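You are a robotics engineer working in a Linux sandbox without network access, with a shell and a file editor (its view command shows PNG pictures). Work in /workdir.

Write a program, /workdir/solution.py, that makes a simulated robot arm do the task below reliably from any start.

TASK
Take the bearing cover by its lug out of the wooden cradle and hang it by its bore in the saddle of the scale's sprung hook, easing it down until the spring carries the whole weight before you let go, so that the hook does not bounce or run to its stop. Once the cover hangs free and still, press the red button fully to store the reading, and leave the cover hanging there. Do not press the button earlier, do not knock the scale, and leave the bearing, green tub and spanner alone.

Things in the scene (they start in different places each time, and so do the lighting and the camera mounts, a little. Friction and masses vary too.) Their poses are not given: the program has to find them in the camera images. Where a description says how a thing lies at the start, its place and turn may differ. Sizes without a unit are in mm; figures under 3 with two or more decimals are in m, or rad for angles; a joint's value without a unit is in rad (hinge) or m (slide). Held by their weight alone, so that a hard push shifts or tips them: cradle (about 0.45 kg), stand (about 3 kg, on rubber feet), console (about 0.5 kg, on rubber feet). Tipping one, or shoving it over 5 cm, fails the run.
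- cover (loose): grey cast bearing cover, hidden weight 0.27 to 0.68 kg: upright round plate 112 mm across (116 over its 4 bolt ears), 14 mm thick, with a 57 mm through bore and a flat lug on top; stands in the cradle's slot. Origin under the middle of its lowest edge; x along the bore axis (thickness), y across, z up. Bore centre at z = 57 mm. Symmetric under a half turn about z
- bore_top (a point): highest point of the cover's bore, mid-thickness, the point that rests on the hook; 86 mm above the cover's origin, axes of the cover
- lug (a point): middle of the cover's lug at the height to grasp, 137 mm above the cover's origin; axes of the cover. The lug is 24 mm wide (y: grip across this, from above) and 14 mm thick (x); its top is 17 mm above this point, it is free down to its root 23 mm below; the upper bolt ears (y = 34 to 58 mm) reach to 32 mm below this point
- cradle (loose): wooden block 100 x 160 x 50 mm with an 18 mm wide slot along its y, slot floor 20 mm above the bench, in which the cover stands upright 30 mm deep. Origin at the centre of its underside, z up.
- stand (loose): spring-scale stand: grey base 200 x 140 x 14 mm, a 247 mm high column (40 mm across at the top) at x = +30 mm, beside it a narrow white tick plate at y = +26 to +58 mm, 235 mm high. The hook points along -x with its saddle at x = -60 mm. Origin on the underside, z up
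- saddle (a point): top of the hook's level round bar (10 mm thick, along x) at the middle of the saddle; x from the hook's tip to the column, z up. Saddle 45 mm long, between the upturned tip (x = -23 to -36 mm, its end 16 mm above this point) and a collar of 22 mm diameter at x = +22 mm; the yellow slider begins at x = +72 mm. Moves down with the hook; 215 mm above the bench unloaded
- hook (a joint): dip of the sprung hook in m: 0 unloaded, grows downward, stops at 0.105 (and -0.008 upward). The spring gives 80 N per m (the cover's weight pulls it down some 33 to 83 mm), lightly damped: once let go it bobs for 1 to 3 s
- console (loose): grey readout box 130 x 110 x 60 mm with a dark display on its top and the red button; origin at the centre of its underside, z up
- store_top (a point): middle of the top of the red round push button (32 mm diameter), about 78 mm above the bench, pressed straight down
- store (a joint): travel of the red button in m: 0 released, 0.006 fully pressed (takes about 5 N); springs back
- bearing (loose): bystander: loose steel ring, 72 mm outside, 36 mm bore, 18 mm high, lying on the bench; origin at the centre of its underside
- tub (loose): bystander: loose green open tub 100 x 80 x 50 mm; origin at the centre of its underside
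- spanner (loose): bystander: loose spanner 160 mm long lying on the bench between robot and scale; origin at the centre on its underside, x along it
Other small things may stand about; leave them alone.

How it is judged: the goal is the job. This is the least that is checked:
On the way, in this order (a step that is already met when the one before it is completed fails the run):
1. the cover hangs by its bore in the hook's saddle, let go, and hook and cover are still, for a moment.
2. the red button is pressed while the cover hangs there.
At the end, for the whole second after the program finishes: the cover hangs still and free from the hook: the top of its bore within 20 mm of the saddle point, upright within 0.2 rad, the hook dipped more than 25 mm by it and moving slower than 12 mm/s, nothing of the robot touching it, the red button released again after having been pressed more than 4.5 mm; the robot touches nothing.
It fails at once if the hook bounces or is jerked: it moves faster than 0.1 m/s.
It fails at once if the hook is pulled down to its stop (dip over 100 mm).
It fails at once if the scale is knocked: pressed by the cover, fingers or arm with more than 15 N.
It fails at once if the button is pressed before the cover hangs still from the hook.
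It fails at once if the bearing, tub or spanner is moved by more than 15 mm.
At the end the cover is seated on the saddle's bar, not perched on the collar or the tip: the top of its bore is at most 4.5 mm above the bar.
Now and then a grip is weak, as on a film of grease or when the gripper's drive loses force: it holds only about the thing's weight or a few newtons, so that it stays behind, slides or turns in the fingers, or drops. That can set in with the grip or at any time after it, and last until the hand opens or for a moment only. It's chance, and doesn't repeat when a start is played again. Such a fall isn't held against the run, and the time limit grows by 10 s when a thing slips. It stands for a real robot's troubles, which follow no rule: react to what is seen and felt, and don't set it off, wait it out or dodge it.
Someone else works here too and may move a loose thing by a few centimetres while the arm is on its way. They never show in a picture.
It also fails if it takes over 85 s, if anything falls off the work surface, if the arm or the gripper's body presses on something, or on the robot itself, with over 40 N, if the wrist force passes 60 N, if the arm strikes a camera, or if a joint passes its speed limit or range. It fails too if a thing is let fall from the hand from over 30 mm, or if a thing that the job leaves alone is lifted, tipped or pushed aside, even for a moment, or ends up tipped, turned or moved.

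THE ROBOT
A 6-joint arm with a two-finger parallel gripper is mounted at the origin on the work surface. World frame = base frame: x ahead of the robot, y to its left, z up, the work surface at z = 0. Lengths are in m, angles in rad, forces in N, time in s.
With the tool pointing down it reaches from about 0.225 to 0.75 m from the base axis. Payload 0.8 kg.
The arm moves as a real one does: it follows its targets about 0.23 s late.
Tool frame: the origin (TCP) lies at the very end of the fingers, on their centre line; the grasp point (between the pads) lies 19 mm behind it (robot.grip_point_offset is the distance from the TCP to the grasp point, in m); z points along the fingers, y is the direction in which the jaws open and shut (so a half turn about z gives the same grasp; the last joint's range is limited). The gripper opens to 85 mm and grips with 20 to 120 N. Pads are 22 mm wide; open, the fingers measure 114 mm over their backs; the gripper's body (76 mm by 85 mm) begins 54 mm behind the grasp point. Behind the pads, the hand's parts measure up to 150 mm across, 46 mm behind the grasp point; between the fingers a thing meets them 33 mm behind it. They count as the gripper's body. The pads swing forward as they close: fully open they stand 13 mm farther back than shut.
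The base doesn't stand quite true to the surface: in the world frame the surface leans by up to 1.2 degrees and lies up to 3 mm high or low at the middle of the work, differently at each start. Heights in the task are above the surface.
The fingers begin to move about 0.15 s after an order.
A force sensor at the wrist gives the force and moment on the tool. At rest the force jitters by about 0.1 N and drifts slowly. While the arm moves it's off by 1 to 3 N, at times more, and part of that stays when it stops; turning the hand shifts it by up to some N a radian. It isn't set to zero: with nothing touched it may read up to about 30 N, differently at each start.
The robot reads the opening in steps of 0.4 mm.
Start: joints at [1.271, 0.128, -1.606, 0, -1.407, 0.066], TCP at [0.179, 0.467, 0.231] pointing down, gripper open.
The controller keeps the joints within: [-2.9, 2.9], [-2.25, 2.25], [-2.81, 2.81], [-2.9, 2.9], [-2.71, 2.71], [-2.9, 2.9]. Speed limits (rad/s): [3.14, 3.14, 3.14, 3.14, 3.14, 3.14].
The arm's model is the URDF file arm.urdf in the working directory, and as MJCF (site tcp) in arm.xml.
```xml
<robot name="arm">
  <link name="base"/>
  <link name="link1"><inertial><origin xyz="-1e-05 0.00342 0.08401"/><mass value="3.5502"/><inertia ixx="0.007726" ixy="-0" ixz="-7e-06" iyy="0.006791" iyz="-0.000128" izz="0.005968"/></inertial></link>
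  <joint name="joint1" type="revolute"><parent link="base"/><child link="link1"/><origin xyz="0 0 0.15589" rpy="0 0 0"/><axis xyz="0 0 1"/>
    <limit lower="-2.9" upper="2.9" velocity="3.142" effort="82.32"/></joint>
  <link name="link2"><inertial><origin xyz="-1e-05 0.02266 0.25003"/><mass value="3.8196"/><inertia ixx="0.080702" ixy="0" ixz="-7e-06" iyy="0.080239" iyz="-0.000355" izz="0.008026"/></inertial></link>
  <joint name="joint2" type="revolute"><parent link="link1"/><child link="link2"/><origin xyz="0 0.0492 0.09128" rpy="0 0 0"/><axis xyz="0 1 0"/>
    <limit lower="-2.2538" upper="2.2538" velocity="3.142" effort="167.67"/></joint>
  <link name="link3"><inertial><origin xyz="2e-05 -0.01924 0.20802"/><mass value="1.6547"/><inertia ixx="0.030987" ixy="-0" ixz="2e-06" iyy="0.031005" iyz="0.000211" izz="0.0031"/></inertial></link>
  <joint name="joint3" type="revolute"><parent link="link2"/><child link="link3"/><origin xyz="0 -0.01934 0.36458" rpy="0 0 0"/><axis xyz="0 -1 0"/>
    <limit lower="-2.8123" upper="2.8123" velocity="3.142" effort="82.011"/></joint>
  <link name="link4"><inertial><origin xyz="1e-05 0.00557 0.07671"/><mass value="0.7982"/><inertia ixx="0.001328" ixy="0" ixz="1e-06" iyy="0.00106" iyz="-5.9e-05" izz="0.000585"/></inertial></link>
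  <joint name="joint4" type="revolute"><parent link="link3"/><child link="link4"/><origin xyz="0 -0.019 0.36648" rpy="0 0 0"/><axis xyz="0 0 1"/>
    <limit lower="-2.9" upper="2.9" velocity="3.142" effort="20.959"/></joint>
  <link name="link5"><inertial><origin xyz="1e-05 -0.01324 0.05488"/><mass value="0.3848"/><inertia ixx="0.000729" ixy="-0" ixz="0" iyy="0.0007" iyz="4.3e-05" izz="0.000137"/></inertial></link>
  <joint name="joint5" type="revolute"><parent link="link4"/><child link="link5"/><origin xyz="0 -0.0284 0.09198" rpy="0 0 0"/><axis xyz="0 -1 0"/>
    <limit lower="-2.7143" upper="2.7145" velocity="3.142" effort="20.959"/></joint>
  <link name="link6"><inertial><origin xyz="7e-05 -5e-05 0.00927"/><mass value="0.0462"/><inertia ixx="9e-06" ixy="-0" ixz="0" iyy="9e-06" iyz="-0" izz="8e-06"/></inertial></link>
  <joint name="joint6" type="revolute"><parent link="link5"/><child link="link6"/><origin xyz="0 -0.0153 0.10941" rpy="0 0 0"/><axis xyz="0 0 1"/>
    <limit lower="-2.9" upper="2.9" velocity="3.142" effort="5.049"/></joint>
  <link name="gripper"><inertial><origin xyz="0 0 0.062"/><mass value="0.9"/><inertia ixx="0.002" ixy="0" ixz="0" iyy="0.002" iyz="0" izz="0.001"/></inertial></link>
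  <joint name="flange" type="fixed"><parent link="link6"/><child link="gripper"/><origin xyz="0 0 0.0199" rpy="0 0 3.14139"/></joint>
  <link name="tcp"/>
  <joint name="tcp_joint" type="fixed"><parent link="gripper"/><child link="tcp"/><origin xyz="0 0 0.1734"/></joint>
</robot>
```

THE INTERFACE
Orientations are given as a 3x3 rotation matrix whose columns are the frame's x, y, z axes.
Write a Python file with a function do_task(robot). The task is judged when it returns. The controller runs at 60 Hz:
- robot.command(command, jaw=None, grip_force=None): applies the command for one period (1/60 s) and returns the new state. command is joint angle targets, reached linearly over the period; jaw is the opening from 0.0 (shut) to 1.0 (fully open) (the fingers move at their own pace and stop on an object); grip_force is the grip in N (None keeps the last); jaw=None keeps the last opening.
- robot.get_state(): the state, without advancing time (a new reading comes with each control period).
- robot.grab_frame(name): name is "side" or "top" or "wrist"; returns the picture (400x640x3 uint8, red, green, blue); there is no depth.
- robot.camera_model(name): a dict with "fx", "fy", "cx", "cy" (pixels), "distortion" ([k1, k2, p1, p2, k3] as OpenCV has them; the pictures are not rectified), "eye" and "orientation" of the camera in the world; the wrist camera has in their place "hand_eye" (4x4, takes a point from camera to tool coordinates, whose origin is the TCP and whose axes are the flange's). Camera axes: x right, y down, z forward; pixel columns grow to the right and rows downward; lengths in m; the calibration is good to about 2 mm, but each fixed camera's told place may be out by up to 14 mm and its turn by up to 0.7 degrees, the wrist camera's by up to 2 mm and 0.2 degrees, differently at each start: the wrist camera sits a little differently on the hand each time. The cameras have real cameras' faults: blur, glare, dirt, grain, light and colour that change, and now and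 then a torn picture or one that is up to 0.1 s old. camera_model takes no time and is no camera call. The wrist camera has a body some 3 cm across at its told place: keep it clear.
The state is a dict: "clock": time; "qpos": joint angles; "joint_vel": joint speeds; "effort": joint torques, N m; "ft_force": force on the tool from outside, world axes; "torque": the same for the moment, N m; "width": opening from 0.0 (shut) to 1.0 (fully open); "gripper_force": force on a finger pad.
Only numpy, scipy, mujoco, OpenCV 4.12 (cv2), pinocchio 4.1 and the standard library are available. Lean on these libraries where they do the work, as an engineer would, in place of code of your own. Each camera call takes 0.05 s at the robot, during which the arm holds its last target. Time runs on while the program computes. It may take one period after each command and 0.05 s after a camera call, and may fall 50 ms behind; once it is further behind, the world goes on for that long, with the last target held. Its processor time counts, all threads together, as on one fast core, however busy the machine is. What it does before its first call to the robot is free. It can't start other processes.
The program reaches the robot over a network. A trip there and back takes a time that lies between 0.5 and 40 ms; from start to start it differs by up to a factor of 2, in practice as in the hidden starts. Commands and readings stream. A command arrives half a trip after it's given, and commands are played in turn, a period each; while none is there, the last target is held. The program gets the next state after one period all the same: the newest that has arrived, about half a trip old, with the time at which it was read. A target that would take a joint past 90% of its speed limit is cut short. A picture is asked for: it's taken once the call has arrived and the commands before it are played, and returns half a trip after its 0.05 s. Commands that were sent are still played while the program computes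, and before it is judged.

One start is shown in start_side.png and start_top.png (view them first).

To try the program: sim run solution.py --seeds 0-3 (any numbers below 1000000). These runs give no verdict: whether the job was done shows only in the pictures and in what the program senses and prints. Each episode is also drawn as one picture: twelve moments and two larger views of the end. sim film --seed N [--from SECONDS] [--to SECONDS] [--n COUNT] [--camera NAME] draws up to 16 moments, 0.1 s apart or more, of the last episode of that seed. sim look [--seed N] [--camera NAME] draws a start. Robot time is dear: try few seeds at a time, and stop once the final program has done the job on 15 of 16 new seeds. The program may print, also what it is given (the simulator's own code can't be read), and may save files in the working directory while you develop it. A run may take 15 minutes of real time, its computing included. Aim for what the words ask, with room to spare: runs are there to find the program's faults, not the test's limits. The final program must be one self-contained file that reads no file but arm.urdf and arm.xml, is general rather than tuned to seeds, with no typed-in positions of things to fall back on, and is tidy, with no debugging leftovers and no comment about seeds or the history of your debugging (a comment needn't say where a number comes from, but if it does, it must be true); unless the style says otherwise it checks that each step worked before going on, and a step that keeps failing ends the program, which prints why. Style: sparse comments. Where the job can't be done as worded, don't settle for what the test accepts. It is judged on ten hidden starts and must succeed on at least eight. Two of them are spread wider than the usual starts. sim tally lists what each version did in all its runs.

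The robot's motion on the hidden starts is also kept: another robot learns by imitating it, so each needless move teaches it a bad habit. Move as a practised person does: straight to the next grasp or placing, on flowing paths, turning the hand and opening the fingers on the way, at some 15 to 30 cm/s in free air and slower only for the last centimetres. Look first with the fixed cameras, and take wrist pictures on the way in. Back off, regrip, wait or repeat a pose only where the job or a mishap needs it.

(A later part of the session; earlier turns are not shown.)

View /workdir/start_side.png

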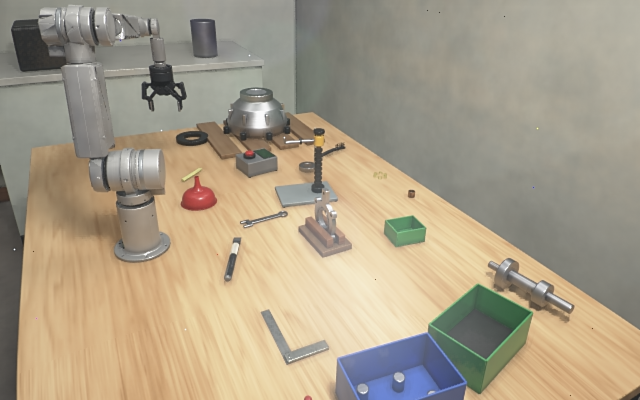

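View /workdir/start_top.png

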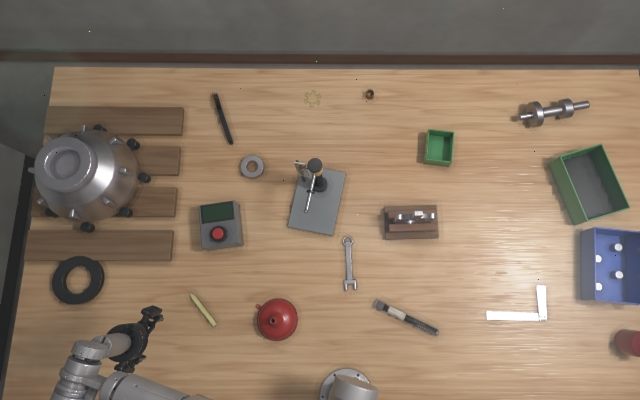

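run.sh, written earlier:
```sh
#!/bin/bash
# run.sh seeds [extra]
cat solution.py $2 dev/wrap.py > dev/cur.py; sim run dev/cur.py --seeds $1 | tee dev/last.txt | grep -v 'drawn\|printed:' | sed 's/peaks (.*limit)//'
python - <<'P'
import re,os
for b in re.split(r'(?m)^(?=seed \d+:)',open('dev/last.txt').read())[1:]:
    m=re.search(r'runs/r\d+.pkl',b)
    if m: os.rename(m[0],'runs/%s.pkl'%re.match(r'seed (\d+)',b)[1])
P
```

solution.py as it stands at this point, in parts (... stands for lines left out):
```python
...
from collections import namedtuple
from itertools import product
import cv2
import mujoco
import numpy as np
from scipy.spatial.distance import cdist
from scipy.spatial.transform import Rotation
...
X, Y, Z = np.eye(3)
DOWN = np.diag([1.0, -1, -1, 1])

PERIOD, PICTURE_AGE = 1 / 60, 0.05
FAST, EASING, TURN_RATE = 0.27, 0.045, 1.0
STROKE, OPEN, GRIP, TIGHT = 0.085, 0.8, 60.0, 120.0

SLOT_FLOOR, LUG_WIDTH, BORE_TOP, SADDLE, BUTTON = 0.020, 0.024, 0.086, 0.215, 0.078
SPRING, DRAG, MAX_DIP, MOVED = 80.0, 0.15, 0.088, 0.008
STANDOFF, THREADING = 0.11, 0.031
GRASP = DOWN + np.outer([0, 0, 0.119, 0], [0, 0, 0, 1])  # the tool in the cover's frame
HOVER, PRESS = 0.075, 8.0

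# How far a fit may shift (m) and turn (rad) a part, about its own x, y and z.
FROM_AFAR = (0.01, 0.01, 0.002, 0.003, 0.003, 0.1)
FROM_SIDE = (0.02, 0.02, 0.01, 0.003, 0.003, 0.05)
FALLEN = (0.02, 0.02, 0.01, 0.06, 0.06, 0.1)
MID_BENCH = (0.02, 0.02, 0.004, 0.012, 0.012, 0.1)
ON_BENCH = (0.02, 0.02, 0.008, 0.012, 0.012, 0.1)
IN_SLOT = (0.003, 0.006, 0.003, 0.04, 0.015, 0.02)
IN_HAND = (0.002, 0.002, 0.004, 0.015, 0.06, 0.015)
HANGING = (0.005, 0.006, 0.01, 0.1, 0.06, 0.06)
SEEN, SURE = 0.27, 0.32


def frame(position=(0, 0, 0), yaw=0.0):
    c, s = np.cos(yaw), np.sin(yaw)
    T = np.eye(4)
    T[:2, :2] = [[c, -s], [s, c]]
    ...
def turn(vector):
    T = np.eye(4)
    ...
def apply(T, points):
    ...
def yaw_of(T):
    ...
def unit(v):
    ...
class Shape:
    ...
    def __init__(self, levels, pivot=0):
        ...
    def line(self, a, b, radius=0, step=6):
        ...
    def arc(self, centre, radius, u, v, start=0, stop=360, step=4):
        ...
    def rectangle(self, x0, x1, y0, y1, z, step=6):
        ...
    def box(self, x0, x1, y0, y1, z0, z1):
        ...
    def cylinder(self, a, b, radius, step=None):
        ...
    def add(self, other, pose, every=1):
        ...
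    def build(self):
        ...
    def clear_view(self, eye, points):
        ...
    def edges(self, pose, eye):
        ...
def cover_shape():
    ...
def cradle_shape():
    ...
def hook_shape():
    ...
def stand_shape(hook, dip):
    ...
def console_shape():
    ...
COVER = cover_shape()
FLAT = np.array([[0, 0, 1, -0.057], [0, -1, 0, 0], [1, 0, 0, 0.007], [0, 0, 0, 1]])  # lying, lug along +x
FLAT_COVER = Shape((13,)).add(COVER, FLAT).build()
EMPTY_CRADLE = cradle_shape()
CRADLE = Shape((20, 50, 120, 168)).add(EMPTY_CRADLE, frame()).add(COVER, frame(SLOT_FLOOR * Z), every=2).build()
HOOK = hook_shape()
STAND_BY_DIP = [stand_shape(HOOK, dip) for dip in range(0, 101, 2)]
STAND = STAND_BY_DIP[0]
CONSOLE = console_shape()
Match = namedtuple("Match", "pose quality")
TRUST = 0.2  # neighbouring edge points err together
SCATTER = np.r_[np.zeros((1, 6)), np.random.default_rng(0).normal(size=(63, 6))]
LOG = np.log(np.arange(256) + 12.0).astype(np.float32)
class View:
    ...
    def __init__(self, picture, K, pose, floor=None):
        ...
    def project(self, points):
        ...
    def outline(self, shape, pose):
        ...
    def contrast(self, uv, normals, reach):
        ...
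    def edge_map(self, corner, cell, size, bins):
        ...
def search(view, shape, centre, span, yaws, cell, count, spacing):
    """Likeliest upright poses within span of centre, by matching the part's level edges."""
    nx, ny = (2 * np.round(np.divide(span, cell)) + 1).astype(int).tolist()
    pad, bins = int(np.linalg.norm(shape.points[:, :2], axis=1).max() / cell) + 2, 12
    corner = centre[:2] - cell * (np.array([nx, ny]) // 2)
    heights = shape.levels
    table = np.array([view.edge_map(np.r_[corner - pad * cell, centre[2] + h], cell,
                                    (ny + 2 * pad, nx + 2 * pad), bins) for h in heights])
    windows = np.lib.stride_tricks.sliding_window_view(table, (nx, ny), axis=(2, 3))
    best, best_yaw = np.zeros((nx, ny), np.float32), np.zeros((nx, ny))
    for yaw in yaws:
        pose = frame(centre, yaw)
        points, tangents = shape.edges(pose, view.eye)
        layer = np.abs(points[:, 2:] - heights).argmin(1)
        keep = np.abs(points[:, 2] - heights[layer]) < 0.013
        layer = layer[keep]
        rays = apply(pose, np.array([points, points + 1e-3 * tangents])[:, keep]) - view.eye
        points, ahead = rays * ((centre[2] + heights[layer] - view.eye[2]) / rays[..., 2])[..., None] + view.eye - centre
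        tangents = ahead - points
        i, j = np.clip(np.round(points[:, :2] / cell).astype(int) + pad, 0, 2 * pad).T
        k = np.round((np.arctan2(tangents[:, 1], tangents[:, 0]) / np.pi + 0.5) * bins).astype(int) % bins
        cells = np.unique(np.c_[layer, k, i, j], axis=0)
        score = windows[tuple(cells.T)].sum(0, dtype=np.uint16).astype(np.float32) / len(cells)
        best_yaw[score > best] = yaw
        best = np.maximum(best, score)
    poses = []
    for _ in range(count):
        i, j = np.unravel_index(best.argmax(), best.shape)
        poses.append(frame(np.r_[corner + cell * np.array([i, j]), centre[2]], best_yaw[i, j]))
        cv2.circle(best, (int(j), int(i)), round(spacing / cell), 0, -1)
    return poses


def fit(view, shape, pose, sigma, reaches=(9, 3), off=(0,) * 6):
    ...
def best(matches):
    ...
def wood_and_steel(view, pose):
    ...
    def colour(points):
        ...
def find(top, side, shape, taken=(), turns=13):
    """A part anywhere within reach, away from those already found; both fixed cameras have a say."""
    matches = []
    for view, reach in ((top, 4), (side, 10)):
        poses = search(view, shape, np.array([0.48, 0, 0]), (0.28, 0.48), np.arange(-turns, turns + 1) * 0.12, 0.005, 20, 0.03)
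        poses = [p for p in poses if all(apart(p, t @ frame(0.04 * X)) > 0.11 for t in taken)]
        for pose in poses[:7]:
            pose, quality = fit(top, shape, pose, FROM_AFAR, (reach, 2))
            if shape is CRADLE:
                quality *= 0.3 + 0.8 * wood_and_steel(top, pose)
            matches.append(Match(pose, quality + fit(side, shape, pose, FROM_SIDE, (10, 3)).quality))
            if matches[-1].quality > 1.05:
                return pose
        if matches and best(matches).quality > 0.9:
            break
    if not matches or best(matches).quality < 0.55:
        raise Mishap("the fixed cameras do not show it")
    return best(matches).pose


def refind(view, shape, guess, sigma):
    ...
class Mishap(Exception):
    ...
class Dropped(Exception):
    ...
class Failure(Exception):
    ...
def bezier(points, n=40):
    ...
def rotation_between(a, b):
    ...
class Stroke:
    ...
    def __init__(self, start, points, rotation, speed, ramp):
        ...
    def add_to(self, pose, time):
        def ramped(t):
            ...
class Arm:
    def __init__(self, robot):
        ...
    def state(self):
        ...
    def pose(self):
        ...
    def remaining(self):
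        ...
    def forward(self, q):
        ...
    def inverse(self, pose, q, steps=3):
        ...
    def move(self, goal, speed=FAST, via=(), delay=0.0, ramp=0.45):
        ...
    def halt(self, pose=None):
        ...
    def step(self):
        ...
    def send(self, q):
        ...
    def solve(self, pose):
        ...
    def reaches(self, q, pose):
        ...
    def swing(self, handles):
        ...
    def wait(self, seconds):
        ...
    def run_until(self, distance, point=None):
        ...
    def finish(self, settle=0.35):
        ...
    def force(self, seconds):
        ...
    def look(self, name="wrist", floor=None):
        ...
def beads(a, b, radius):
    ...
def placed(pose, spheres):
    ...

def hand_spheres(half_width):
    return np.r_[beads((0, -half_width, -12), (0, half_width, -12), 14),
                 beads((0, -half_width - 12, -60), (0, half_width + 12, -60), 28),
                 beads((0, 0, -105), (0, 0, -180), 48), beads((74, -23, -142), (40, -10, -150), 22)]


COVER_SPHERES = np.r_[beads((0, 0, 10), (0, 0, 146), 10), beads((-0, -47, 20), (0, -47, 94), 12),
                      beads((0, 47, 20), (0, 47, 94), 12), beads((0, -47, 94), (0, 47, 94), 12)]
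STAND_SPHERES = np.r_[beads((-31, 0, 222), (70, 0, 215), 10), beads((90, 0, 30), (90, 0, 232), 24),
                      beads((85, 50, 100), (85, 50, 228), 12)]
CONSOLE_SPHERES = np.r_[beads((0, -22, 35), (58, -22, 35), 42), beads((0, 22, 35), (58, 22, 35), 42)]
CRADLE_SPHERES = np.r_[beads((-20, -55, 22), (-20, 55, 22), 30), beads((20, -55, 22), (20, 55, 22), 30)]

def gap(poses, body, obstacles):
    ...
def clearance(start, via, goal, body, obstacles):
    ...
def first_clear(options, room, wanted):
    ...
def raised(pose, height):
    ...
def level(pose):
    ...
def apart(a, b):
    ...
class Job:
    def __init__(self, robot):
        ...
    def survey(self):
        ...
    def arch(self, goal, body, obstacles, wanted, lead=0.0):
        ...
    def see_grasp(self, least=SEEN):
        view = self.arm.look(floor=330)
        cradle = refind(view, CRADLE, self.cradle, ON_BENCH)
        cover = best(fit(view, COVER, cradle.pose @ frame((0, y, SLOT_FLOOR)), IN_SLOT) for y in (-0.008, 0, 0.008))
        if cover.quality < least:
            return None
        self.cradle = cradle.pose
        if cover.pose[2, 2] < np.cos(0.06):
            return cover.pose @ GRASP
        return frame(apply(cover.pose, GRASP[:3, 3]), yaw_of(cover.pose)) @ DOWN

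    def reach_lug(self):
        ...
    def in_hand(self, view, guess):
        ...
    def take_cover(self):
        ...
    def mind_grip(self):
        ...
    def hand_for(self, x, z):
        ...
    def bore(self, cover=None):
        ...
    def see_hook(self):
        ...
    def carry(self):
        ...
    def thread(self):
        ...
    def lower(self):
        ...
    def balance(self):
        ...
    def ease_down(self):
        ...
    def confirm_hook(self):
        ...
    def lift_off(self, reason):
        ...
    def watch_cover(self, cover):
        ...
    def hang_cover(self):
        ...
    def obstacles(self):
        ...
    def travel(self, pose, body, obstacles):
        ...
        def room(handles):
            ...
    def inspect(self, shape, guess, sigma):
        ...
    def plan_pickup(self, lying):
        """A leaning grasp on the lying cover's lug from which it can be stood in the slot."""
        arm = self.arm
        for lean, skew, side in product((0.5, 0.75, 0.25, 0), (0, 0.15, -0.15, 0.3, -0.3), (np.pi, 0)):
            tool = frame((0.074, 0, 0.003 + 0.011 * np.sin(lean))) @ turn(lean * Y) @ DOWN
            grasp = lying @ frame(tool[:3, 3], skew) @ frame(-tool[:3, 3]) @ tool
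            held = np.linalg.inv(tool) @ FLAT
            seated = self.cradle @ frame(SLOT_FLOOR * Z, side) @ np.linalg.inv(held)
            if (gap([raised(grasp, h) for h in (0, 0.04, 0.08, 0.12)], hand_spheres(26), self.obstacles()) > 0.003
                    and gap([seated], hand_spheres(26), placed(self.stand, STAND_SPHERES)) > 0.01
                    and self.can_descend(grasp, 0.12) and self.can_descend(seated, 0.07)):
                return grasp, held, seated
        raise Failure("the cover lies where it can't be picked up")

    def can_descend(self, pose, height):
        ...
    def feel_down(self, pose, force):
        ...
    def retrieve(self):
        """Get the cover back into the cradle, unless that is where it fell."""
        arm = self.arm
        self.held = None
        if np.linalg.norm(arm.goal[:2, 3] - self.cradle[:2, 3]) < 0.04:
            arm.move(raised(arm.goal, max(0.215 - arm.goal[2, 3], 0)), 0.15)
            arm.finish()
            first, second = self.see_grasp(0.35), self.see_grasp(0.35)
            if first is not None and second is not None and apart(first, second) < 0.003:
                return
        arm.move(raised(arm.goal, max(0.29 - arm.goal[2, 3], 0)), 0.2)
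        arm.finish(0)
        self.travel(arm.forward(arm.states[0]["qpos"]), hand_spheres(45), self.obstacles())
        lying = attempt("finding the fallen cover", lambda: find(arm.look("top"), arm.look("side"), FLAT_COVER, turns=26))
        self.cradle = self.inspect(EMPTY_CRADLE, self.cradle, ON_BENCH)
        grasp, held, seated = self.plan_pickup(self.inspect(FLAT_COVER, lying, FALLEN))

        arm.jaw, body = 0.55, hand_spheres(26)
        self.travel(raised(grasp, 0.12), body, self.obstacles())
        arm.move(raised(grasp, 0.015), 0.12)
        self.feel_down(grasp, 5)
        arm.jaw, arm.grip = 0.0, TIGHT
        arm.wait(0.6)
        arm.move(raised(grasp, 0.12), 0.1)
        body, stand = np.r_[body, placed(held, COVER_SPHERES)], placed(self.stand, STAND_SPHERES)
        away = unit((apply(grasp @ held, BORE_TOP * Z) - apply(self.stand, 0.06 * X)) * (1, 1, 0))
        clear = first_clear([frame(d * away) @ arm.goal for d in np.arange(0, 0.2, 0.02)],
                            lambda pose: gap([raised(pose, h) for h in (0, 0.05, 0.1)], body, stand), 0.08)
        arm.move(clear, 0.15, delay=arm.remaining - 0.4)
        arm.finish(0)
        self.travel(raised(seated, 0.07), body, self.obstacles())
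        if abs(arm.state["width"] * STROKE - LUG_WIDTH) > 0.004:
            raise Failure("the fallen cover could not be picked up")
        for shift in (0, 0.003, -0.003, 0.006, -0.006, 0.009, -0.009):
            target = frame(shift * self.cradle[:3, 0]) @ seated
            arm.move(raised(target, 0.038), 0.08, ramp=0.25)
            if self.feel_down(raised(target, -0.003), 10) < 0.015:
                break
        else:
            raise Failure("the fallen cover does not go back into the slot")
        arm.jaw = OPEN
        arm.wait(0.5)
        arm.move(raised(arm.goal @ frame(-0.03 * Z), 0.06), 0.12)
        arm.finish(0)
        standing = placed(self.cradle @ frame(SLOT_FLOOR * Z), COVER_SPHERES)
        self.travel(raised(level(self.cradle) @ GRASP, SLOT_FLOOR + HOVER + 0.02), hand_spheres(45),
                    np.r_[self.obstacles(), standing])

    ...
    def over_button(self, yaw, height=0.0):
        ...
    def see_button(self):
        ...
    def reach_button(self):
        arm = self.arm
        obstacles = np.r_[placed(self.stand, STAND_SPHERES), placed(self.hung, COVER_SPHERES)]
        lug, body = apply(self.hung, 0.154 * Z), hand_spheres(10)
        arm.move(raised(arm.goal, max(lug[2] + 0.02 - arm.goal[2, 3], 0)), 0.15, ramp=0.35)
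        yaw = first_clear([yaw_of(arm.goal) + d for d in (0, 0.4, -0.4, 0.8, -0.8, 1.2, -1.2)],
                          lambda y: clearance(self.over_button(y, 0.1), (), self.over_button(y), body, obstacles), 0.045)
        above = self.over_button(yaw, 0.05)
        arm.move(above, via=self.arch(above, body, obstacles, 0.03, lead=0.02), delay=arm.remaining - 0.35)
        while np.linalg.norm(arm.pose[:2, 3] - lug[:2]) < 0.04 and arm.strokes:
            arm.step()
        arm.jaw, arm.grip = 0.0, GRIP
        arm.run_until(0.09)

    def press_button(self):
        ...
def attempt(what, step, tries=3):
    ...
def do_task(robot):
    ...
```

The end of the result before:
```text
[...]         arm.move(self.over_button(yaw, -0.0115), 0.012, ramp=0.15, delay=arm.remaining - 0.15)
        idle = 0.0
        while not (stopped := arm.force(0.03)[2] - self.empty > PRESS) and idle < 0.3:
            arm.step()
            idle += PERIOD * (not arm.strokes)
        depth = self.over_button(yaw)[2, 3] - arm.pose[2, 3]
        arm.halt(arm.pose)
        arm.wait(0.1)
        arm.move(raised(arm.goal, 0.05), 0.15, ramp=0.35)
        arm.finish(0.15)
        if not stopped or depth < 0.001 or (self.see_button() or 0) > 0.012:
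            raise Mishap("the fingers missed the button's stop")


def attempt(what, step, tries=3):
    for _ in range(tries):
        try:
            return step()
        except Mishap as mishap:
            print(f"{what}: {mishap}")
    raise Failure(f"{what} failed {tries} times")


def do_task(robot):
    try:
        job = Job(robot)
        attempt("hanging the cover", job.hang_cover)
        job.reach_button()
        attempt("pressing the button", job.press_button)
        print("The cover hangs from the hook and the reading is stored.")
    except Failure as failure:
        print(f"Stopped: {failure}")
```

```bash
cd /workdir && cp solution.py dev/before_tidy.py && python - <<'E'
s=open('solution.py').read()
def r(a,b):
    global s
    assert s.count(a)==1,(a,s.count(a))
    s=s.replace(a,b)
r('''        if cover.quality < least:
            return None
        self.cradle''','''        if cover.quality < least:
            starts = [frame((0, y, SLOT_FLOOR + 0.057)) @ turn(roll * X) @ frame(-0.057 * Z)
                      for y in (-0.024, -0.012, 0, 0.012, 0.024) for roll in (-0.15, 0, 0.15)]
            cover = best(fit(view, COVER, cradle.pose @ start, IN_SLOT) for start in starts)
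            if cover.quality < CERTAIN:
                return None
        self.cradle''')
r("SEEN, SURE = 0.27, 0.32","SEEN, SURE, CERTAIN = 0.27, 0.32, 0.37  # quality of a match")
r("self.see_grasp(0.35), self.see_grasp(0.35)","self.see_grasp(CERTAIN), self.see_grasp(CERTAIN)")
r('''        for shift in (0, 0.003, -0.003, 0.006, -0.006, 0.009, -0.009):
            target = frame(shift * self.cradle[:3, 0]) @ seated
''','''        for shift in (0, -0.004, -0.008, 0.004, -0.012, 0.008):
            target = frame(shift * (seated @ held)[:3, 0]) @ seated
''')
r("0.003 + 0.011 * np.sin(lean)","0.004 + 0.011 * np.sin(lean)")
r('''        poses = search(view, shape, np.array([0.48, 0, 0]), (0.28, 0.48), np.arange(-turns, turns + 1) * 0.12, 0.005, 20, 0.03)
''','''        poses = search(view, shape, 0.48 * X, (0.28, 0.48), np.arange(-turns, turns + 1) * 0.12, 0.005, 20, 0.03)
''')
r('''        points, ahead = rays * ((centre[2] + heights[layer] - view.eye[2]) / rays[..., 2])[..., None] + view.eye - centre
''','''        stretch = (centre[2] + heights[layer] - view.eye[2]) / rays[..., 2]
        points, ahead = rays * stretch[..., None] + view.eye - centre
''')
r('''        lying = attempt("finding the fallen cover", lambda: find(arm.look("top"), arm.look("side"), FLAT_COVER, turns=26))
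''','''        lying = attempt("finding the fallen cover",
                        lambda: find(arm.look("top"), arm.look("side"), FLAT_COVER, turns=26))
''')
r('''        yaw = first_clear([yaw_of(arm.goal) + d for d in (0, 0.4, -0.4, 0.8, -0.8, 1.2, -1.2)],
                          lambda y: clearance(self.over_button(y, 0.1), (), self.over_button(y), body, obstacles), 0.045)
''','''        yaws = yaw_of(arm.goal) + np.array([0, 0.4, -0.4, 0.8, -0.8, 1.2, -1.2])
        yaw = first_clear(yaws, lambda y: clearance(self.over_button(y, 0.1), (), self.over_button(y), body, obstacles),
                          0.045)
''')
r("beads((-0, -47, 20)","beads((0, -47, 20)")
r('''SLOT_FLOOR, LUG_WIDTH, BORE_TOP, SADDLE, BUTTON = 0.020, 0.024, 0.086, 0.215, 0.078
SPRING, DRAG, MAX_DIP, MOVED = 80.0, 0.15, 0.088, 0.008
STANDOFF, THREADING = 0.11, 0.031
''','''SLOT_FLOOR, LUG_WIDTH, BORE_TOP, SADDLE, BUTTON = 0.020, 0.024, 0.086, 0.215, 0.078
SPRING, DRAG = 80.0, 0.15  # N/m; N in the slider's guide
MAX_DIP, MOVED = 0.088, 0.008
STANDOFF, THREADING = 0.11, 0.031  # top of the bore before the saddle, and above it
''')
open('solution.py','w').write(s)
E
awk 'length>120{print FILENAME": "FNR": "length}' solution.py; python -m pyflakes solution.py 2>&1 | head; cat dev/run.sh; cat dev/st.py; dev/run.sh 24,26,100-105 2>&1 | tail -60
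```

```text
solution.py:937:9: local variable 'arm' is assigned to but never used
#!/bin/bash
# run.sh seeds [extra]
cat solution.py $2 dev/wrap.py > dev/cur.py; sim run dev/cur.py --seeds $1 | tee dev/last.txt | grep -v 'drawn\|printed:' | sed 's/peaks (.*limit)//'
python - <<'P'
import re,os
for b in re.split(r'(?m)^(?=seed \d+:)',open('dev/last.txt').read())[1:]:
    m=re.search(r'runs/r\d+.pkl',b)
    if m: os.rename(m[0],'runs/%s.pkl'%re.match(r'seed (\d+)',b)[1])
P
import sys,os;sys.path.insert(0,'dev');sys.path.insert(0,'.')
from base import *;import solution as V
np.set_printoptions(precision=1,suppress=True,linewidth=220)
for s in sys.argv[1:]:
    if not os.path.exists(f'runs/{s}.pkl'):continue
    d=pickle.load(open(f'runs/{s}.pkl','rb'));j=d['j'];ev=dict(d['ev']);L=d['log'];g=lambda k:np.array([l[k] for l in L]);t=g('clock');F=g('ft_force');gf=g('gripper_force')
    if 'reach_button' not in ev: print(s,'no press');continue
    P=np.array([fk(q)[0] for q in g('qpos')]);jaw=g('jaw')
    io=np.where((t>ev['watch_cover']-.4)&(gf<1))[0][0];fb=F[io-18:io-2].mean(0);fa=F[io+12:io+40].mean(0)
    H=[]
    for r in d['views']:
        if ev['watch_cover']-.4<r['t']<ev['reach_button']:
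            f=[f for f in r['fits'] if f[0]=='COVER']
            if f:f=f[-1];T=np.linalg.inv(j['stand'])@f[1];H.append(np.r_[(V.apply(T,.086*V.Z)-.215*V.Z)*1e3,Rot.from_matrix(T[:3,:3]).as_euler('xyz')*100,f[2]*100])
    H=np.array(H);k=(t>ev['reach_button']);f0=np.median(F[k,2]);ip=np.argmax(F[:,2]*k-1e3*~k);ic=ip
    while F[ic,2]-f0>1.5:ic-=1
    print(s,'W %.2f carried %.2f  empty-before %.2f lat %s | hang %s ptp %s | btn z-est %.1f travel %.1f F %s'%(j['weight'],fa[2]-fb[2],j['empty']-fb[2],(fb-fa)[:2],H[-3:].mean(0),np.ptp(H,axis=0)[:6],1e3*(P[ic,2]-V.apply(j['console'],.078*V.Z)[2]),1e3*(P[ic,2]-P[ip,2]),F[ip]-np.median(F[k],0)))
seed 24: ran (21.97 s, 0.33 s of it while the program computed)
  : {'wrist_N': 12.85, 'joint_speed': 0.2}; upsets: ['stand was moved 35 mm at 9.5 s']
    lowering the cover: hook or cover is not where it was
    trim 0.13 0.07 [-0.0001 -0.     -0.0598]
    The cover hangs from the hook and the reading is stored.
    runs/r83140412.pkl {'empty': 7.7, 'weight': 5.01}
seed 26: ran (18.12 s, 0.24 s of it while the program computed)
  : {'wrist_N': 14.36, 'joint_speed': 0.23}
    trim 0.10 0.02 [-0.      0.0001 -0.042 ]
    The cover hangs from the hook and the reading is stored.
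    runs/r75552623.pkl {'empty': -9.71, 'weight': 3.52}
seed 100: ran (18.92 s, 0.22 s of it while the program computed)
  : {'wrist_N': 15.93, 'joint_speed': 0.36}
    trim -0.27 -0.01 [ 0.0002  0.0001 -0.0394]
    trim 0.10 0.17 [ 0.0001  0.0003 -0.0371]
    The cover hangs from the hook and the reading is stored.
    runs/r77267458.pkl {'empty': -11.27, 'weight': 3.29}
seed 101: ran (19.32 s, 0.23 s of it while the program computed)
  : {'wrist_N': 12.35, 'joint_speed': 0.23}
    trim -0.03 -0.02 [ 0.0005  0.0001 -0.0432]
    The cover hangs from the hook and the reading is stored.
    runs/r77586274.pkl {'empty': -8.18, 'weight': 3.59}
seed 102: ran (18.73 s, 0.29 s of it while the program computed)
  : {'wrist_N': 14.76, 'joint_speed': 0.3}
    trim -0.01 -0.02 [-0.0001  0.     -0.0586]
    The cover hangs from the hook and the reading is stored.
    runs/r115933220.pkl {'empty': -2.52, 'weight': 4.82}
seed 103: ran (22.45 s, 0.25 s of it while the program computed)
  : {'wrist_N': 14.27, 'joint_speed': 0.24}; upsets: ['stand was moved 18 mm at 10.8 s']
    lowering the cover: hook or cover is not where it was
    trim 0.21 -0.03 [ 0.0007  0.0002 -0.0334]
    The cover hangs from the hook and the reading is stored.
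    runs/r119024721.pkl {'empty': 21.9, 'weight': 2.79}
seed 104: ran (19.03 s, 0.33 s of it while the program computed)
  : {'wrist_N': 12.54, 'joint_speed': 0.2}
    trim 0.22 -0.03 [ 0.0001  0.0003 -0.0726]
    The cover hangs from the hook and the reading is stored.
    runs/r114917088.pkl {'empty': 14.72, 'weight': 5.93}
seed 105: ran (19.24 s, 0.28 s of it while the program computed)
  : {'wrist_N': 15.49, 'joint_speed': 0.2}
    trim -0.30 0.04 [-0.001   0.0001 -0.065 ]
    trim 0.02 0.25 [-0.0014  0.0001 -0.0624]
    The cover hangs from the hook and the reading is stored.
    runs/r119861676.pkl {'empty': 11.5, 'weight': 5.39}
8 run
```

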